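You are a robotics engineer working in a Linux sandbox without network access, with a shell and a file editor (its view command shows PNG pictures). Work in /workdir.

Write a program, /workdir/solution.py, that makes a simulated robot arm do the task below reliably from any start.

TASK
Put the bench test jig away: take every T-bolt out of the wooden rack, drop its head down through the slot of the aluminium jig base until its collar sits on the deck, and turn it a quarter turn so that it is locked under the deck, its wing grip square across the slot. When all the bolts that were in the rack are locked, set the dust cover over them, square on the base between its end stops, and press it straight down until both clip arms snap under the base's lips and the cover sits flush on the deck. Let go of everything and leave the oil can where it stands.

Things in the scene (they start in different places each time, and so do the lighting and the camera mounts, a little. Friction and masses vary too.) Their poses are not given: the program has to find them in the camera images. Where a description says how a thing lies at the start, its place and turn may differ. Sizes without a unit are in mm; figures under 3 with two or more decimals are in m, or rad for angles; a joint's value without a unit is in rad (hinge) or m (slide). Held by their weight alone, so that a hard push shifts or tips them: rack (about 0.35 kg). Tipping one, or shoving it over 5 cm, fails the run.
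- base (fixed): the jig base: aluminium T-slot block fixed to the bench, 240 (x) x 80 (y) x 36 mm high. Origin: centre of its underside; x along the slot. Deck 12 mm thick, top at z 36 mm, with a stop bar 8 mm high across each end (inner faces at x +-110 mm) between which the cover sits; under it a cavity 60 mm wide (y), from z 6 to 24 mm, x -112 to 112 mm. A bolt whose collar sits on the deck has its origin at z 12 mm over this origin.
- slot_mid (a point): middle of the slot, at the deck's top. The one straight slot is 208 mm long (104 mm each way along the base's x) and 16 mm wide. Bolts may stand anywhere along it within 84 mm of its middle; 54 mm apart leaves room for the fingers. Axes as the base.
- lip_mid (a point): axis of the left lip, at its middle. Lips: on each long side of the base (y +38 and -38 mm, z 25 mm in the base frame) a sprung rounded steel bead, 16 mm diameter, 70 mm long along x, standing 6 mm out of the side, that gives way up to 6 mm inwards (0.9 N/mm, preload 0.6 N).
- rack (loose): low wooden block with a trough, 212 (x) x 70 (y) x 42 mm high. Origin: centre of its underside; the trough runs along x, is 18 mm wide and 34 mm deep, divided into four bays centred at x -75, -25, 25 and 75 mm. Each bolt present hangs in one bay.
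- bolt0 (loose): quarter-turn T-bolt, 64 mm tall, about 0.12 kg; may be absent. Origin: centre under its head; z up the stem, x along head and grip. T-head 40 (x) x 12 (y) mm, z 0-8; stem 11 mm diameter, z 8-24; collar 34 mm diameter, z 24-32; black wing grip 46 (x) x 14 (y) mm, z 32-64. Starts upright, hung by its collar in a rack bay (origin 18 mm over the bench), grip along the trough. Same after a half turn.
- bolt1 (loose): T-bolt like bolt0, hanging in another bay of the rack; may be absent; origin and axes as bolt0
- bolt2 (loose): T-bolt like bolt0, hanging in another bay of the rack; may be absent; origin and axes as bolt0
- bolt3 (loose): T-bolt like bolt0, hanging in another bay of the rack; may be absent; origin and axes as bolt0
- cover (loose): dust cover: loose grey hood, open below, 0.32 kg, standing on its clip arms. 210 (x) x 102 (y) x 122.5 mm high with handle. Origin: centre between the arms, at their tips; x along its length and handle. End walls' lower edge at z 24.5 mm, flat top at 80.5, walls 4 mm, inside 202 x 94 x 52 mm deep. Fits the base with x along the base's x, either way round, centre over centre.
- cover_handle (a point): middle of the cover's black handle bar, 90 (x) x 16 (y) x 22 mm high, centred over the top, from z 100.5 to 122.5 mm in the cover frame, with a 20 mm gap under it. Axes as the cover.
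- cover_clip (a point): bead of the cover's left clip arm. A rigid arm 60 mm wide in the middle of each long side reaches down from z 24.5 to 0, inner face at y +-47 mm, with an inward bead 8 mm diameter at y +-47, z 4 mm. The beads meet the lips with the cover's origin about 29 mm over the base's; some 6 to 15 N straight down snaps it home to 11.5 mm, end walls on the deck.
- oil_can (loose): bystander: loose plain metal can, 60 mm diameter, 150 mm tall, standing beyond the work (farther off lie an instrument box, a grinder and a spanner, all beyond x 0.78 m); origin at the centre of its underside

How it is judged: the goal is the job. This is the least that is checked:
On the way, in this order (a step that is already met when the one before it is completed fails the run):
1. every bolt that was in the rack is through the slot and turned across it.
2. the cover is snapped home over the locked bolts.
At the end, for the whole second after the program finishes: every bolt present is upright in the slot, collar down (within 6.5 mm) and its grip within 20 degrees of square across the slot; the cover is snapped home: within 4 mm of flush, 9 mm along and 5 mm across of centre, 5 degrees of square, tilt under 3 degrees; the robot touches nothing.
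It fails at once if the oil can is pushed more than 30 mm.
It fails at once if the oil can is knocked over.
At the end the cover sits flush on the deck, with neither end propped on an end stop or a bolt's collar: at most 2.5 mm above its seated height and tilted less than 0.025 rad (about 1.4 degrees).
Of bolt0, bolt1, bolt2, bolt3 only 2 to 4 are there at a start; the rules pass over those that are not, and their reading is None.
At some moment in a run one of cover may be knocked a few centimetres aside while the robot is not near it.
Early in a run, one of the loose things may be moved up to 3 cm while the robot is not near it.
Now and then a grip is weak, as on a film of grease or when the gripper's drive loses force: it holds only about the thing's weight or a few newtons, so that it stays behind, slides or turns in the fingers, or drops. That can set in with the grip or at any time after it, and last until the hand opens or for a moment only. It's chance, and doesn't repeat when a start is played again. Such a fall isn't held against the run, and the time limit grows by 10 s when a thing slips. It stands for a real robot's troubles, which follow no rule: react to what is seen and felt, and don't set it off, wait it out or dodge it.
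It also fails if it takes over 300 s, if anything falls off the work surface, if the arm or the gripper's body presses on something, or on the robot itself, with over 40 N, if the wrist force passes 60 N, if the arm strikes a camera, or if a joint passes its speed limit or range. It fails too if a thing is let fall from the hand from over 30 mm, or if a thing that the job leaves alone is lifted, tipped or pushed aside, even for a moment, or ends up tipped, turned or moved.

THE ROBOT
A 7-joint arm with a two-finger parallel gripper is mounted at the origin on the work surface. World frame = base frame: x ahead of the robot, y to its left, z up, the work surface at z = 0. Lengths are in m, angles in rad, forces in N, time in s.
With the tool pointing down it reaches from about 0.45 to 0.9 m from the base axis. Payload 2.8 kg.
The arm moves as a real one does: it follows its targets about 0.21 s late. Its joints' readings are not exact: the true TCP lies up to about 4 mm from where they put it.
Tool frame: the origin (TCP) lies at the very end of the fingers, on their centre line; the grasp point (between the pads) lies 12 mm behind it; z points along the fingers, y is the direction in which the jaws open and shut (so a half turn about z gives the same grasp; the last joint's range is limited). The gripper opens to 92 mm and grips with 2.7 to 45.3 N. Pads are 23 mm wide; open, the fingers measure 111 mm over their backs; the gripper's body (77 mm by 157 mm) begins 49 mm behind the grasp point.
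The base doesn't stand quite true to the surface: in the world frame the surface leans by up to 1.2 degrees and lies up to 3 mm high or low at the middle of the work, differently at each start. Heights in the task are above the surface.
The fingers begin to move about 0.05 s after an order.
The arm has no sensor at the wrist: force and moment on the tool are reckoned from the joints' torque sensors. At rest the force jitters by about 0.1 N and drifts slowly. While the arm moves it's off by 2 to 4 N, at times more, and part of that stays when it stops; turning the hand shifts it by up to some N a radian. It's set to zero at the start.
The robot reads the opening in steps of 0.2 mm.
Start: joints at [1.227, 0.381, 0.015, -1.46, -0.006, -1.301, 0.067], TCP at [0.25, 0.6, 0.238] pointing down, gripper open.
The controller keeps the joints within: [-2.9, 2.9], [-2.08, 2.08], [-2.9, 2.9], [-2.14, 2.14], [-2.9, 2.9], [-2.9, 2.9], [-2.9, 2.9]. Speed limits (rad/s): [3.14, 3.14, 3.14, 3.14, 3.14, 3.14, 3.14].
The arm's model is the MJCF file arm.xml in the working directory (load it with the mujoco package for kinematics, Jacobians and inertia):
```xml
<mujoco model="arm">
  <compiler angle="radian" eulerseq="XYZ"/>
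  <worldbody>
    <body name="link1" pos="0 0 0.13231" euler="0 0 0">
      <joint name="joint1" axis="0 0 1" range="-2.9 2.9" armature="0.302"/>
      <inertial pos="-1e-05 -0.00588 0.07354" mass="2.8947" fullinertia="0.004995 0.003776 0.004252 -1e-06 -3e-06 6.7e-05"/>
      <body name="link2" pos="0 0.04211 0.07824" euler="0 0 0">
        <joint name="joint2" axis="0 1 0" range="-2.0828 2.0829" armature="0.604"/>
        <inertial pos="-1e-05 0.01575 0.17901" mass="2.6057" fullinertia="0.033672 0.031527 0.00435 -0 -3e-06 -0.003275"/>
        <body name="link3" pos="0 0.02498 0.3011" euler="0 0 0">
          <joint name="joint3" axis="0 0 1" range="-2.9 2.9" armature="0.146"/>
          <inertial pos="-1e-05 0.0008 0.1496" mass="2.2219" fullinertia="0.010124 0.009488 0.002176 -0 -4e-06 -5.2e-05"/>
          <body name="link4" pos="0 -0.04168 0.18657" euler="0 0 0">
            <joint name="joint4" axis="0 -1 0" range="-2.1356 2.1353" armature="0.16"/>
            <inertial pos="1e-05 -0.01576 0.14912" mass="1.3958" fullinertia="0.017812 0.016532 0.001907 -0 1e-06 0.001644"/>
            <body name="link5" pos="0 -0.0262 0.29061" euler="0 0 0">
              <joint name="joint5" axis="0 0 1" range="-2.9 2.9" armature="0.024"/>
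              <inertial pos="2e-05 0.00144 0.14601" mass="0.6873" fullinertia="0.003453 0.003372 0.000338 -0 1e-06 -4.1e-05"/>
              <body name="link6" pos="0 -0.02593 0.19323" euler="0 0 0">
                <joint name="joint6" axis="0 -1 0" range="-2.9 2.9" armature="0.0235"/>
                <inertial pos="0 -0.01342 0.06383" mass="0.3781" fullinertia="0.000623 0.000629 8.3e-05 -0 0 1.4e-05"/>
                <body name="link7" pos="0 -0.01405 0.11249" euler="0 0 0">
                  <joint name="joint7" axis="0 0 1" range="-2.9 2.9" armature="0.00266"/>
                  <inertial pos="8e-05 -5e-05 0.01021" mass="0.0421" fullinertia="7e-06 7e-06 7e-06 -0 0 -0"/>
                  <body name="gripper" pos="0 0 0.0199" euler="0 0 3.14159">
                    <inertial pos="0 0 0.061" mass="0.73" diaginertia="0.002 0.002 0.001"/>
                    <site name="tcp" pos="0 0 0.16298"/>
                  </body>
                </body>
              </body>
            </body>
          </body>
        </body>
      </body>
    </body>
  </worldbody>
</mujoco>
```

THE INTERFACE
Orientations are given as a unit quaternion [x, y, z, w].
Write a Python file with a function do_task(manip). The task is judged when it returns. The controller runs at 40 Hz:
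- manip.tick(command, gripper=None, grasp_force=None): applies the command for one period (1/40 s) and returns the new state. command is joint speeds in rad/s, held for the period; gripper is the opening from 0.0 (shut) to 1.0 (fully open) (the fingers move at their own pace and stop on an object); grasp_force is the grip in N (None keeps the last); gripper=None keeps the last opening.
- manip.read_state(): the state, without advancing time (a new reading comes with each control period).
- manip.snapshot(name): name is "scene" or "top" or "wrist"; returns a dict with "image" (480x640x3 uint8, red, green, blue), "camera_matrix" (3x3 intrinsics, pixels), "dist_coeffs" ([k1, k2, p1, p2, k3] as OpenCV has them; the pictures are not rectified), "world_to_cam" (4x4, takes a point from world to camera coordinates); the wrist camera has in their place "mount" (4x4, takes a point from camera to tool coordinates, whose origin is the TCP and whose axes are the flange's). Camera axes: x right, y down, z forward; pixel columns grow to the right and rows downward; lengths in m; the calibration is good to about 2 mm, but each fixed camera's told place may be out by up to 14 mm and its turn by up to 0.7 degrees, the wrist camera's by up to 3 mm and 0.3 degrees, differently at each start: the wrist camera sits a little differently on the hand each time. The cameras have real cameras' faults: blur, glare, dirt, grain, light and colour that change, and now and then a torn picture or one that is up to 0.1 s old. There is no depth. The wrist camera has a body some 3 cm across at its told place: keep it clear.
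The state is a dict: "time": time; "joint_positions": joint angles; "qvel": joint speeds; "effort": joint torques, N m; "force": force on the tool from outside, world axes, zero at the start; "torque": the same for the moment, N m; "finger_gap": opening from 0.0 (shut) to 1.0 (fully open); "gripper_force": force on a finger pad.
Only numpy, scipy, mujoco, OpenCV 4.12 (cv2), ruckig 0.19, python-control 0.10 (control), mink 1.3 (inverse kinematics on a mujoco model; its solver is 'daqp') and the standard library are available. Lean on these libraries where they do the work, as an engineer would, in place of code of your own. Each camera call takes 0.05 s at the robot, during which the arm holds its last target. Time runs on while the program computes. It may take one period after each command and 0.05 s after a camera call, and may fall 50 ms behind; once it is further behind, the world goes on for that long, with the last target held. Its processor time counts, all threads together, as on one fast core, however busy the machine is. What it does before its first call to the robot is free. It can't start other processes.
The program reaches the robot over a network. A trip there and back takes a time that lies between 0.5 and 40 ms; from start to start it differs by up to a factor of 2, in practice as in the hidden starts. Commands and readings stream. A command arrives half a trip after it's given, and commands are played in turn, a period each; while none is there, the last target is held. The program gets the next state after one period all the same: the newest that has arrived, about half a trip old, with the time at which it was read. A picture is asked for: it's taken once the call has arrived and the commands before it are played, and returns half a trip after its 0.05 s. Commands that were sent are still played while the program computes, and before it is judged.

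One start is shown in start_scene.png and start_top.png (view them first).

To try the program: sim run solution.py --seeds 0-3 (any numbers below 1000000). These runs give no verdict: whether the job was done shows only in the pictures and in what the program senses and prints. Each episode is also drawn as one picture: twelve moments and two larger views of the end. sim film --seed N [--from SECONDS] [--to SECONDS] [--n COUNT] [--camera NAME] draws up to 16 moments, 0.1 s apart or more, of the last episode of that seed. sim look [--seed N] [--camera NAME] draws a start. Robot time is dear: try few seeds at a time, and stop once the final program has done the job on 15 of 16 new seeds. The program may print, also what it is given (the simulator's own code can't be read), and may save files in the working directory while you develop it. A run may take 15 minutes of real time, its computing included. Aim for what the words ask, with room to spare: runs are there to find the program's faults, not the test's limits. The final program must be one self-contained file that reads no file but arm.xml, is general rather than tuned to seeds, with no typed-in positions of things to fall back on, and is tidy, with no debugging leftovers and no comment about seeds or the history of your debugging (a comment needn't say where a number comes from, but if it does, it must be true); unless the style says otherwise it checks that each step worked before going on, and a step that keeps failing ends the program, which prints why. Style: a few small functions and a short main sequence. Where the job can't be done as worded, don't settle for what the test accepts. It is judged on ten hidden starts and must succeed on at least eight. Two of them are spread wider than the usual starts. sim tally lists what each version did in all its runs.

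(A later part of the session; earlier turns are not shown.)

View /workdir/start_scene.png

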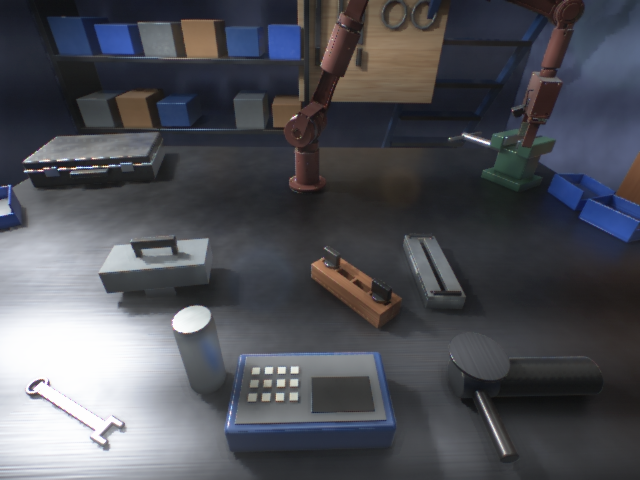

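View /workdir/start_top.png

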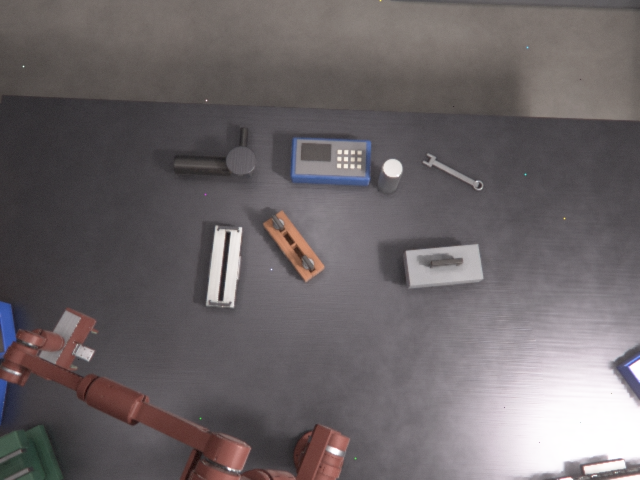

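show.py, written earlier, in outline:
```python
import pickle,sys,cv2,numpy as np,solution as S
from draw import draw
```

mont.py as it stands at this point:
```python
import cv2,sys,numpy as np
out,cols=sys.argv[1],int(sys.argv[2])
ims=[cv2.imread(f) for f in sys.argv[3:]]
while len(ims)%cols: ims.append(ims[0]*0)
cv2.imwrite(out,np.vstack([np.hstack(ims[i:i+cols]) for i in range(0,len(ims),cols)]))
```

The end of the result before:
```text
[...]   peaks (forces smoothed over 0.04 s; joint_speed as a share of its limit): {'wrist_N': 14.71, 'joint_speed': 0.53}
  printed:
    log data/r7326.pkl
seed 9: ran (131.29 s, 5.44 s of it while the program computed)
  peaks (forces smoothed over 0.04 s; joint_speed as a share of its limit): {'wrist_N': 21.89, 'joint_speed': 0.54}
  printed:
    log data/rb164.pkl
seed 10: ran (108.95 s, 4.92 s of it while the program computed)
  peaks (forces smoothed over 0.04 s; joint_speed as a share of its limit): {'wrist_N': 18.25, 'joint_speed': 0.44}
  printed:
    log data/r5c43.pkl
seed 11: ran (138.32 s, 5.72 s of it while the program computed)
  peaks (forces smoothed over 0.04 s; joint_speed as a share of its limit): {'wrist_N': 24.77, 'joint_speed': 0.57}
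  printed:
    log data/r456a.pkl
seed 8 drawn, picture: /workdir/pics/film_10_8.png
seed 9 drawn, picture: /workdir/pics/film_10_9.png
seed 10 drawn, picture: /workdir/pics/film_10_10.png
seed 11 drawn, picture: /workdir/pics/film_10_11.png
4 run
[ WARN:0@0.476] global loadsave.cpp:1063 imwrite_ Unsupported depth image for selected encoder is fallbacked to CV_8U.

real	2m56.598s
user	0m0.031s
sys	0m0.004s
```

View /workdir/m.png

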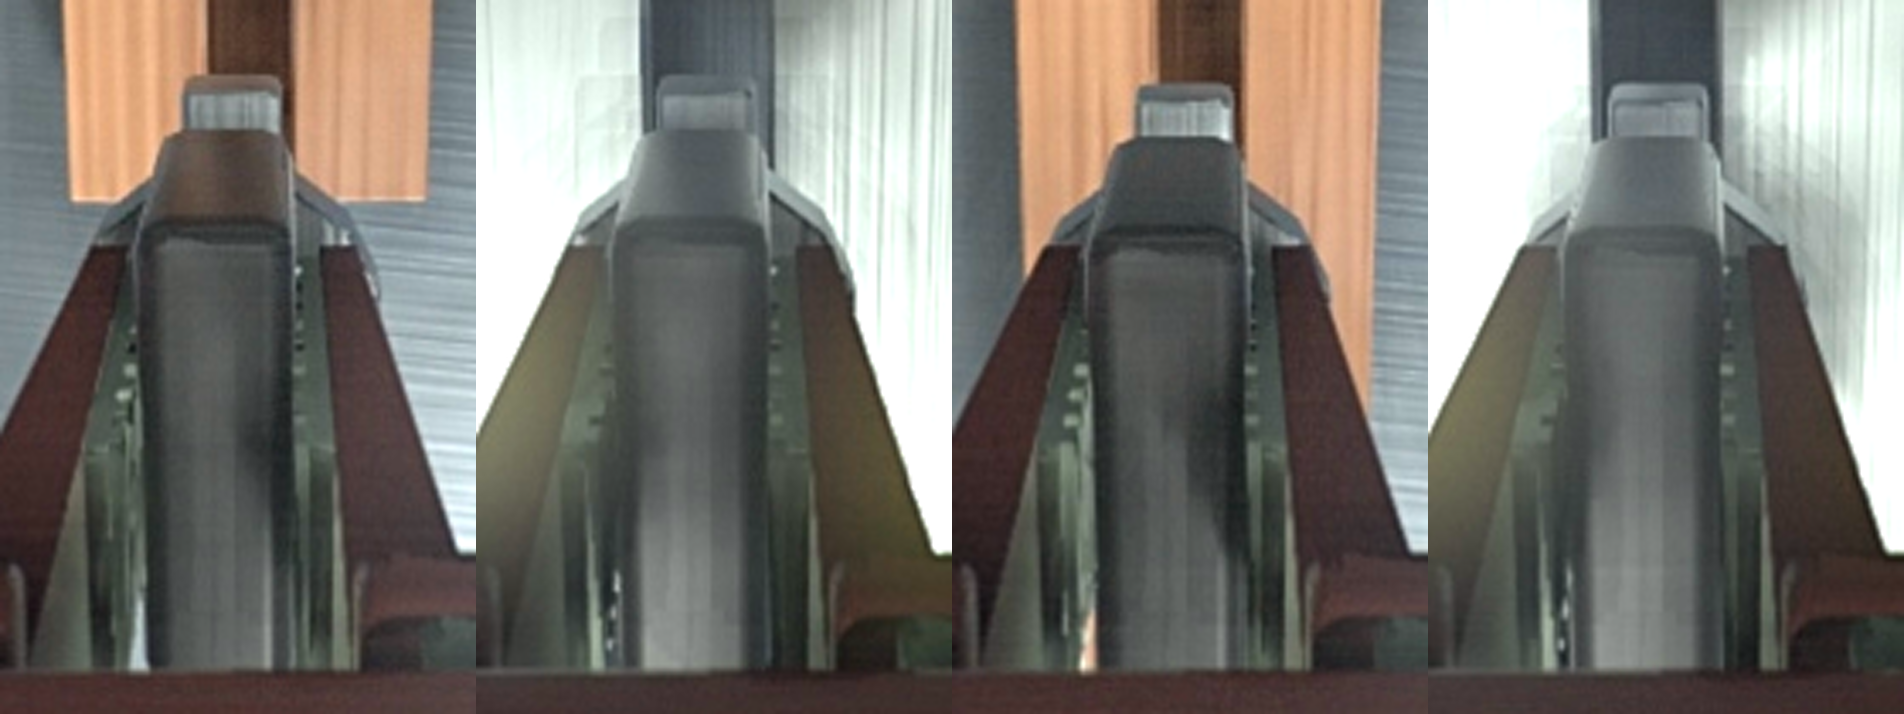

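```bash
cd /workdir; cat > summ.py <<'E'
import sys,numpy as np
from show import load
for n in sys.argv[1:]:
    L=load(n);T=L['T']; print('=====',n)
    for e in L['ev']:
        if not any(k in e for k in ('woodiness','search','fit rack','turn_across','carry_h','insert ')) and not ('fit bolt' in e): print(e[:150])
    shut=T[:,12]==0; i=0
    for a,b in zip(np.where(np.diff(shut*1)==1)[0],list(np.where(np.diff(shut*1)==-1)[0])+[len(T)]):
        g=T[a+16:b]
        if len(g) and (g[:,11].min()<35 or np.ptp(g[:,10])>.001): print('  GRIP %.1f-%.1f weak from %.1f force %.1f..%.1f gap %.1f..%.1f'%(g[0,0],g[-1,0],g[np.argmax(g[:,11]<35),0],g[:,11].min(),g[:,11].max(),g[:,10].min()*1e3,g[:,10].max()*1e3))
E
python summ.py 7326 b164 5c43 456a; python mont.py m.png 2 pics/film_10_{8,9,10,11}.png
```

View /workdir/m.png

```text
===== 7326
   8.2    fit base [0, 1, 2] (612.2 -18.6 -2.0 | 0.2 0.3 yaw 11.4) sup 0.90 d (-0.5 -1.0 -2.0 | 0.3 0.3 yaw -0.7) 
   8.2    fit cover [0, 1, 2] (500.0 -304.6 0.8 | 0.5 0.1 yaw -9.8) sup 0.86 d (-0.1 0.3 0.8 | 0.4 0.1 yaw -0.2) 
   8.2    fit oil can [0, 1, 2] (758.6 -174.4 -2.2 | 0.1 0.1 yaw 0.0) sup 0.91 d (1.1 0.6 -2.2 | 0.1 0.1 yaw 0.0) 
  15.0 plan_seats  -> [-0.047  0.     0.047]
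  26.9    fit base [4, 5, 6, 7] (612.0 -17.8 -1.7 | 0.3 0.1 yaw 11.5) sup 0.94 d (-0.0 0.9 0.3 | 0.1 -0.3 yaw 0.1) mount (0.8 -0.3 -0.0 | -0.2 -0.0 ya
  34.9 grasp  -> True
  40.9    fit base [10] (612.1 -18.0 -1.9 | 0.3 0.1 yaw 11.4) sup 0.90 d (-0.0 -0.3 -0.2 | 0.0 -0.0 yaw -0.1) 
  44.5 feel [ 0.0424] -> 0.0479
  52.3 move_bolt  -> (565.6 -27.7 5.1 | 0.2 0.2 yaw -78.5)
  59.0 grasp  -> True
  64.9    fit base [14] (611.9 -17.7 -1.9 | 0.3 0.1 yaw 11.4) sup 0.94 d (-0.1 0.1 -0.2 | 0.0 0.0 yaw -0.1) 
  68.6 feel [ 0.0421] -> 0.0475
  76.5 move_bolt  -> (611.9 -18.3 4.4 | -0.1 0.3 yaw -78.7)
  84.0 grasp  -> True
  87.3 move_bolt  -> None
  93.3 grasp  -> True
  99.0    fit base [20] (611.5 -17.7 -1.8 | 0.3 0.1 yaw 11.5) sup 0.96 d (-0.5 0.2 -0.1 | -0.0 0.0 yaw 0.1) 
 102.7 feel [ 0.0420] -> 0.0481
 110.6 move_bolt  -> (657.3 -8.1 6.0 | 0.2 0.3 yaw -78.7)
 111.9    fit base [22] (612.4 -17.8 -1.2 | 0.3 0.1 yaw 11.4) sup 0.75 d (0.4 -0.1 0.5 | -0.0 0.0 yaw -0.0) 
 115.6    fit cover [23] (521.2 -267.5 -0.5 | 0.2 -0.4 yaw -9.8) sup 0.98 d (-1.2 -0.6 -1.3 | 0.3 -0.4 yaw -0.2) 
 118.0    fit cover [24] (521.0 -267.9 -0.6 | 0.3 0.1 yaw -9.8) sup 0.98 d (-0.1 -0.4 -0.1 | 0.3 0.1 yaw -0.2) 
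 122.3 grasp  -> True
 126.8    fit cover [26] (610.9 -17.8 92.3 | 0.6 0.1 yaw 11.3) sup 0.97 d (-1.7 -0.1 -0.1 | 0.6 0.0 yaw -0.2) 
 131.8 feel [ 0.1038] -> None
 135.0    fit cover [27] (613.4 -17.6 9.8 | 0.5 0.1 yaw 11.2) sup 0.93 d (0.9 -0.0 -0.5 | 0.2 -0.0 yaw -0.2) 
  GRIP 69.4-71.7 weak from 69.4 force 11.3..11.8 gap 14.0..14.0
  GRIP 84.1-87.2 weak from 84.1 force 0.0..40.0 gap 0.4..14.0
  GRIP 103.5-105.8 weak from 105.4 force 12.8..40.0 gap 14.0..14.0
===== b164
   7.7    fit base [0, 1, 2] (445.5 209.5 -4.8 | 0.5 -0.3 yaw 11.3) sup 0.94 d (-4.5 0.3 -4.8 | 0.5 -0.4 yaw 0.9) 
   7.7    fit cover [0, 1, 2] (632.8 63.3 -5.8 | 1.3 0.1 yaw 68.3) sup 0.97 d (-2.4 1.5 -5.8 | 0.6 -1.2 yaw -0.7) 
   7.7    fit oil can [0, 1, 2] (782.0 -192.1 -4.1 | 0.5 -0.1 yaw -0.4) sup 0.94 d (-0.5 0.4 -4.1 | 0.5 -0.1 yaw -0.4) 
  13.1 plan_seats  -> [-0.023  0.024  0.071]
  24.8    fit base [4, 5, 6, 7] (444.2 209.8 -2.3 | 0.8 0.6 yaw 11.1) sup 0.94 d (-1.3 0.6 2.5 | 0.5 0.8 yaw -0.1) mount (-2.4 -0.4 0.3 | 0.1 0.2 yaw 
  33.9 grasp  -> True
  41.0    fit base [10] (444.2 209.6 -2.2 | 0.8 0.6 yaw 11.1) sup 0.97 d (-0.0 -0.2 0.1 | 0.0 0.0 yaw -0.0) 
  44.6 feel [ 0.0422] -> 0.0481
  52.5 move_bolt  -> (421.9 206.9 5.3 | 0.5 0.1 yaw 101.2)
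  60.2 grasp  -> True
  67.2    fit base [14] (444.0 209.7 -2.1 | 0.8 0.6 yaw 11.1) sup 0.98 d (-0.2 -0.0 0.2 | -0.0 0.0 yaw -0.0) 
  70.8 feel [ 0.0415] -> 0.0477
  78.7 move_bolt  -> (467.6 216.8 4.4 | 0.6 0.0 yaw 101.3)
  86.9 grasp  -> True
  93.8    fit base [18] (443.6 209.8 -1.9 | 0.8 0.6 yaw 11.2) sup 0.98 d (-0.6 0.1 0.4 | -0.0 -0.0 yaw 0.0) 
  97.4 feel [ 0.0409] -> 0.0472
 105.3 move_bolt  -> (513.5 226.2 5.7 | 0.7 -0.1 yaw 101.1)
 107.0    fit base [20] (443.9 209.6 -2.2 | 0.8 0.6 yaw 11.2) sup 0.77 d (-0.3 -0.1 0.1 | 0.0 0.0 yaw 0.0) 
 110.5    fit cover [21] (598.4 31.4 -3.2 | 0.9 0.6 yaw 67.9) sup 0.98 d (0.7 -0.4 2.5 | 0.9 -0.7 yaw -1.1) 
 112.8    fit cover [22] (599.0 31.5 -3.0 | 0.6 0.4 yaw 67.9) sup 0.99 d (-0.6 1.8 0.3 | 0.6 -0.4 yaw -1.1) 
 117.1 grasp  -> True
 121.7    fit cover [24] (441.6 209.8 92.3 | 0.9 0.4 yaw 11.1) sup 0.94 d (-2.3 0.4 0.5 | 0.9 0.2 yaw -0.1) 
 126.7 feel [ 0.1028] -> None
 129.9    fit cover [25] (446.9 211.2 9.5 | 0.9 0.6 yaw 11.1) sup 0.98 d (3.0 0.9 0.2 | 0.1 -0.0 yaw -0.0) 
  GRIP 45.4-47.6 weak from 46.0 force 6.4..40.0 gap 14.0..14.0
===== 5c43
   8.6    fit base [0, 1, 2] (458.3 381.2 6.1 | 0.4 -0.1 yaw -14.0) sup 0.98 d (-1.4 -1.7 6.1 | 0.4 -0.0 yaw -0.2) 
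   8.6    fit cover [0, 1, 2] (564.7 23.7 -2.2 | 1.2 -0.9 yaw 38.2) sup 0.78 d (-1.4 2.7 -2.2 | 0.4 -1.4 yaw -0.1) 
   8.6    fit oil can [0, 1, 2] (773.8 -183.2 -4.4 | -0.1 0.0 yaw -0.0) sup 0.76 d (1.3 -0.7 -4.4 | -0.1 0.0 yaw -0.0) 
  14.0 plan_seats  -> [-0.0235  0.0235]
  26.4    fit base [4, 5, 6, 7] (458.8 379.1 2.8 | 0.8 -0.1 yaw -14.1) sup 0.96 d (1.0 -1.9 -3.4 | 0.3 0.1 yaw -0.0) mount (-0.2 -2.4 -1.2 | 0.3 0.2 y
  35.6 grasp  -> True
  43.5    fit base [10] (458.8 379.1 2.2 | 0.8 -0.1 yaw -14.2) sup 0.87 d (-0.0 0.0 -0.6 | 0.0 0.0 yaw -0.1) 
  47.2 feel [ 0.0465] -> 0.0526
  55.0 move_bolt  -> (436.6 384.7 10.3 | 0.7 0.0 yaw 75.4)
  63.4 grasp  -> True
  71.2    fit base [14] (458.6 379.0 2.4 | 0.8 -0.1 yaw -13.9) sup 0.93 d (-0.1 -0.1 -0.4 | 0.0 0.0 yaw 0.2) 
  74.8 feel [ 0.0461] -> 0.0527
  82.6 move_bolt  -> (481.7 372.6 8.9 | 0.7 0.1 yaw 75.8)
  84.1    fit base [16] (457.7 379.2 2.7 | 0.7 -0.1 yaw -14.1) sup 0.87 d (-1.1 -0.1 -0.1 | -0.0 -0.0 yaw 0.0) 
  88.0    fit cover [17] (596.8 86.2 -2.1 | 0.9 -0.5 yaw 38.6) sup 0.99 d (1.2 2.2 0.1 | 0.4 -1.0 yaw 0.3) 
  90.1    fit cover [18] (596.9 85.7 -1.6 | 0.7 -0.1 yaw 38.6) sup 0.98 d (-2.2 1.0 0.5 | 0.5 -0.5 yaw 0.3) 
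  94.4 grasp  -> True
  99.4    fit cover [20] (457.3 379.8 97.1 | 0.8 0.0 yaw -14.1) sup 0.93 d (-0.8 0.6 0.3 | 0.8 0.2 yaw -0.1) 
 104.4 feel [ 0.1077] -> None
 107.6    fit cover [21] (459.0 379.3 13.9 | 1.0 -0.2 yaw -14.0) sup 0.98 d (1.1 0.4 -0.3 | 0.3 -0.0 yaw 0.1) 
===== 456a
   7.5    fit base [0, 1, 2] (429.8 -110.7 -3.1 | -0.0 0.0 yaw -18.9) sup 0.91 d (-5.5 0.0 -3.1 | -0.0 -0.0 yaw 0.1) 
   7.5    fit cover [0, 1, 2] (626.5 -275.7 -2.9 | -0.5 -0.6 yaw -106.8) sup 0.93 d (-2.2 0.9 -2.9 | 0.8 -0.3 yaw 0.4) 
   7.5    fit oil can [0, 1, 2] (777.1 -196.4 -1.1 | 0.5 -0.0 yaw -3.5) sup 1.00 d (-0.4 1.1 -1.1 | 0.5 -0.0 yaw -3.5) 
  14.5 plan_seats  -> [-0.015  0.032  0.079]
  25.8    fit base [4, 5, 6, 7] (432.1 -109.4 -5.3 | -0.7 0.1 yaw -19.0) sup 0.93 d (1.8 2.0 -2.2 | -0.6 -0.1 yaw -0.1) mount (-1.7 -2.1 -0.9 | -0.1 -
  34.4 grasp  -> True
  37.8 move_bolt  -> None
  43.6 grasp  -> True
  49.7    fit base [12] (432.0 -109.6 -5.4 | -0.7 0.1 yaw -18.9) sup 0.84 d (0.0 -0.3 -0.1 | -0.0 -0.0 yaw 0.1) 
  53.3 feel [ 0.0384] -> 0.0439
  61.2 move_bolt  -> (416.4 -104.1 0.6 | -0.4 0.4 yaw 70.9)
  68.7 grasp  -> True
  74.5    fit base [16] (430.9 -108.9 -5.5 | -0.7 0.1 yaw -19.0) sup 0.92 d (-1.2 0.0 -0.2 | -0.0 -0.0 yaw -0.0) 
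  78.1 feel [ 0.0389] -> 0.0444
  86.1 move_bolt  -> (460.1 -118.2 2.2 | -0.5 0.3 yaw 70.9)
  93.0 grasp  -> True
  98.7    fit base [20] (431.9 -108.9 -5.4 | -0.7 0.1 yaw -19.0) sup 0.98 d (-0.3 0.4 -0.1 | -0.0 -0.0 yaw -0.0) 
 102.7 feel [ 0.0396] -> 0.0412
 110.6 move_bolt  -> (510.0 -135.2 2.4 | -0.3 0.4 yaw 70.4)
 112.4    fit base [22] (431.5 -109.1 -5.4 | -0.7 0.1 yaw -19.0) sup 0.70 d (-0.6 0.1 -0.1 | -0.0 0.0 yaw 0.0) 
 115.8    fit cover [23] (614.9 -244.2 -2.9 | -0.1 -0.3 yaw -106.8) sup 0.99 d (-1.7 0.3 0.0 | 0.3 0.0 yaw 0.4) 
 118.5    fit cover [24] (615.0 -244.4 -3.1 | -0.3 -0.0 yaw -106.8) sup 1.00 d (0.2 0.2 -0.3 | 0.1 -0.3 yaw 0.4) 
 122.8 grasp  -> True
 128.5    fit cover [26] (431.5 -108.7 167.5 | 0.2 0.2 yaw -19.1) sup 0.94 d (-0.2 0.4 0.5 | 0.2 0.3 yaw -0.2) 
 133.8 feel [ 0.0996] -> 0.1056
 136.9    fit cover [27] (432.5 -109.5 6.4 | -0.4 0.5 yaw -18.9) sup 0.98 d (1.2 -0.1 0.3 | 0.1 0.4 yaw 0.0) 
  GRIP 34.4-37.8 weak from 36.2 force 0.0..40.0 gap 0.4..14.0
  GRIP 93.0-102.6 weak from 93.0 force 22.3..40.0 gap 14.0..14.0
```

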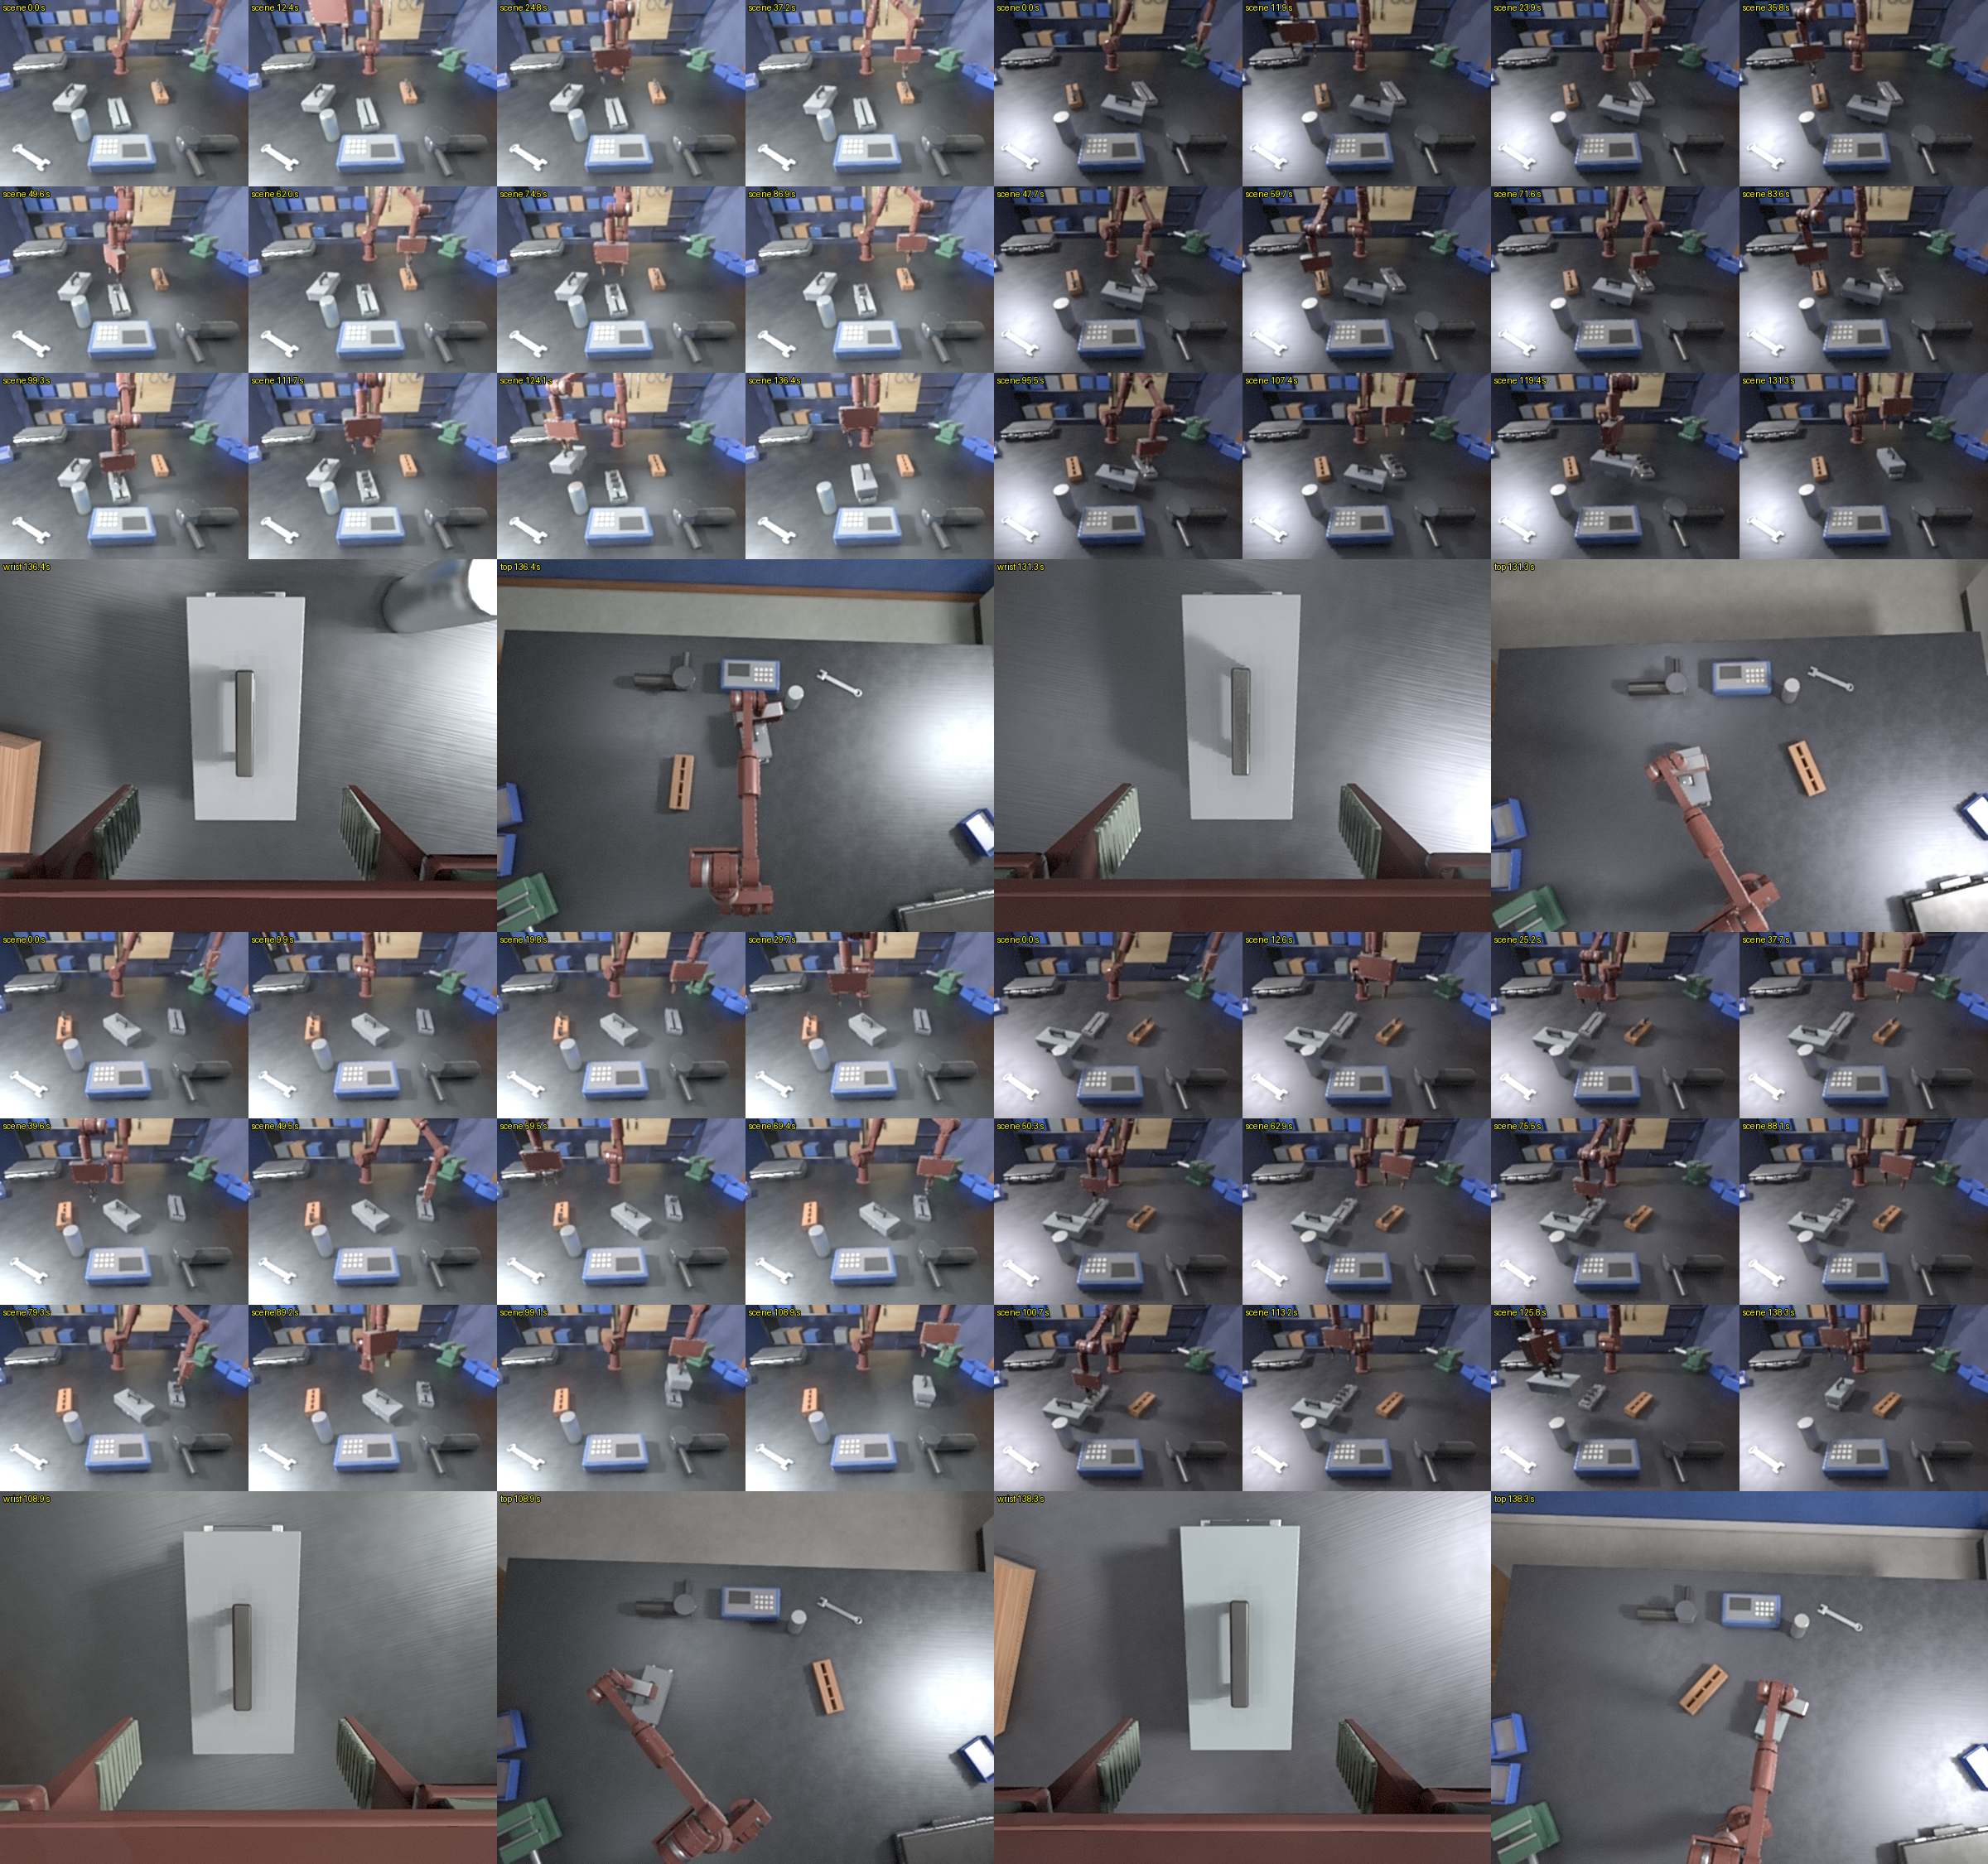

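```bash
cd /workdir; python - <<'E'
from show import *
import matplotlib.pyplot as plt
f,A=plt.subplots(3,6,figsize=(20,11))
for k,(n,a,b) in enumerate([('7326',83,88),('456a',33.5,38.5),('456a',92,104),('7326',127,133),('b164',122,128),('456a',129,135)]):
    T=load(n)['T'];T=T[(T[:,0]>a)&(T[:,0]<b)];t=T[:,0]
    A[0,k].plot(t,T[:,[3,6]]*1e3);A[1,k].plot(t,T[:,7:10]);A[2,k].plot(t,T[:,10]*1e3,t,T[:,11])
[x.grid() for x in A.flat];plt.tight_layout();plt.savefig('m2.png')
E
python show.py 456a v 8 9 10 11 12 19 20 21 26
```

View /workdir/m2.png

View /workdir/m.png

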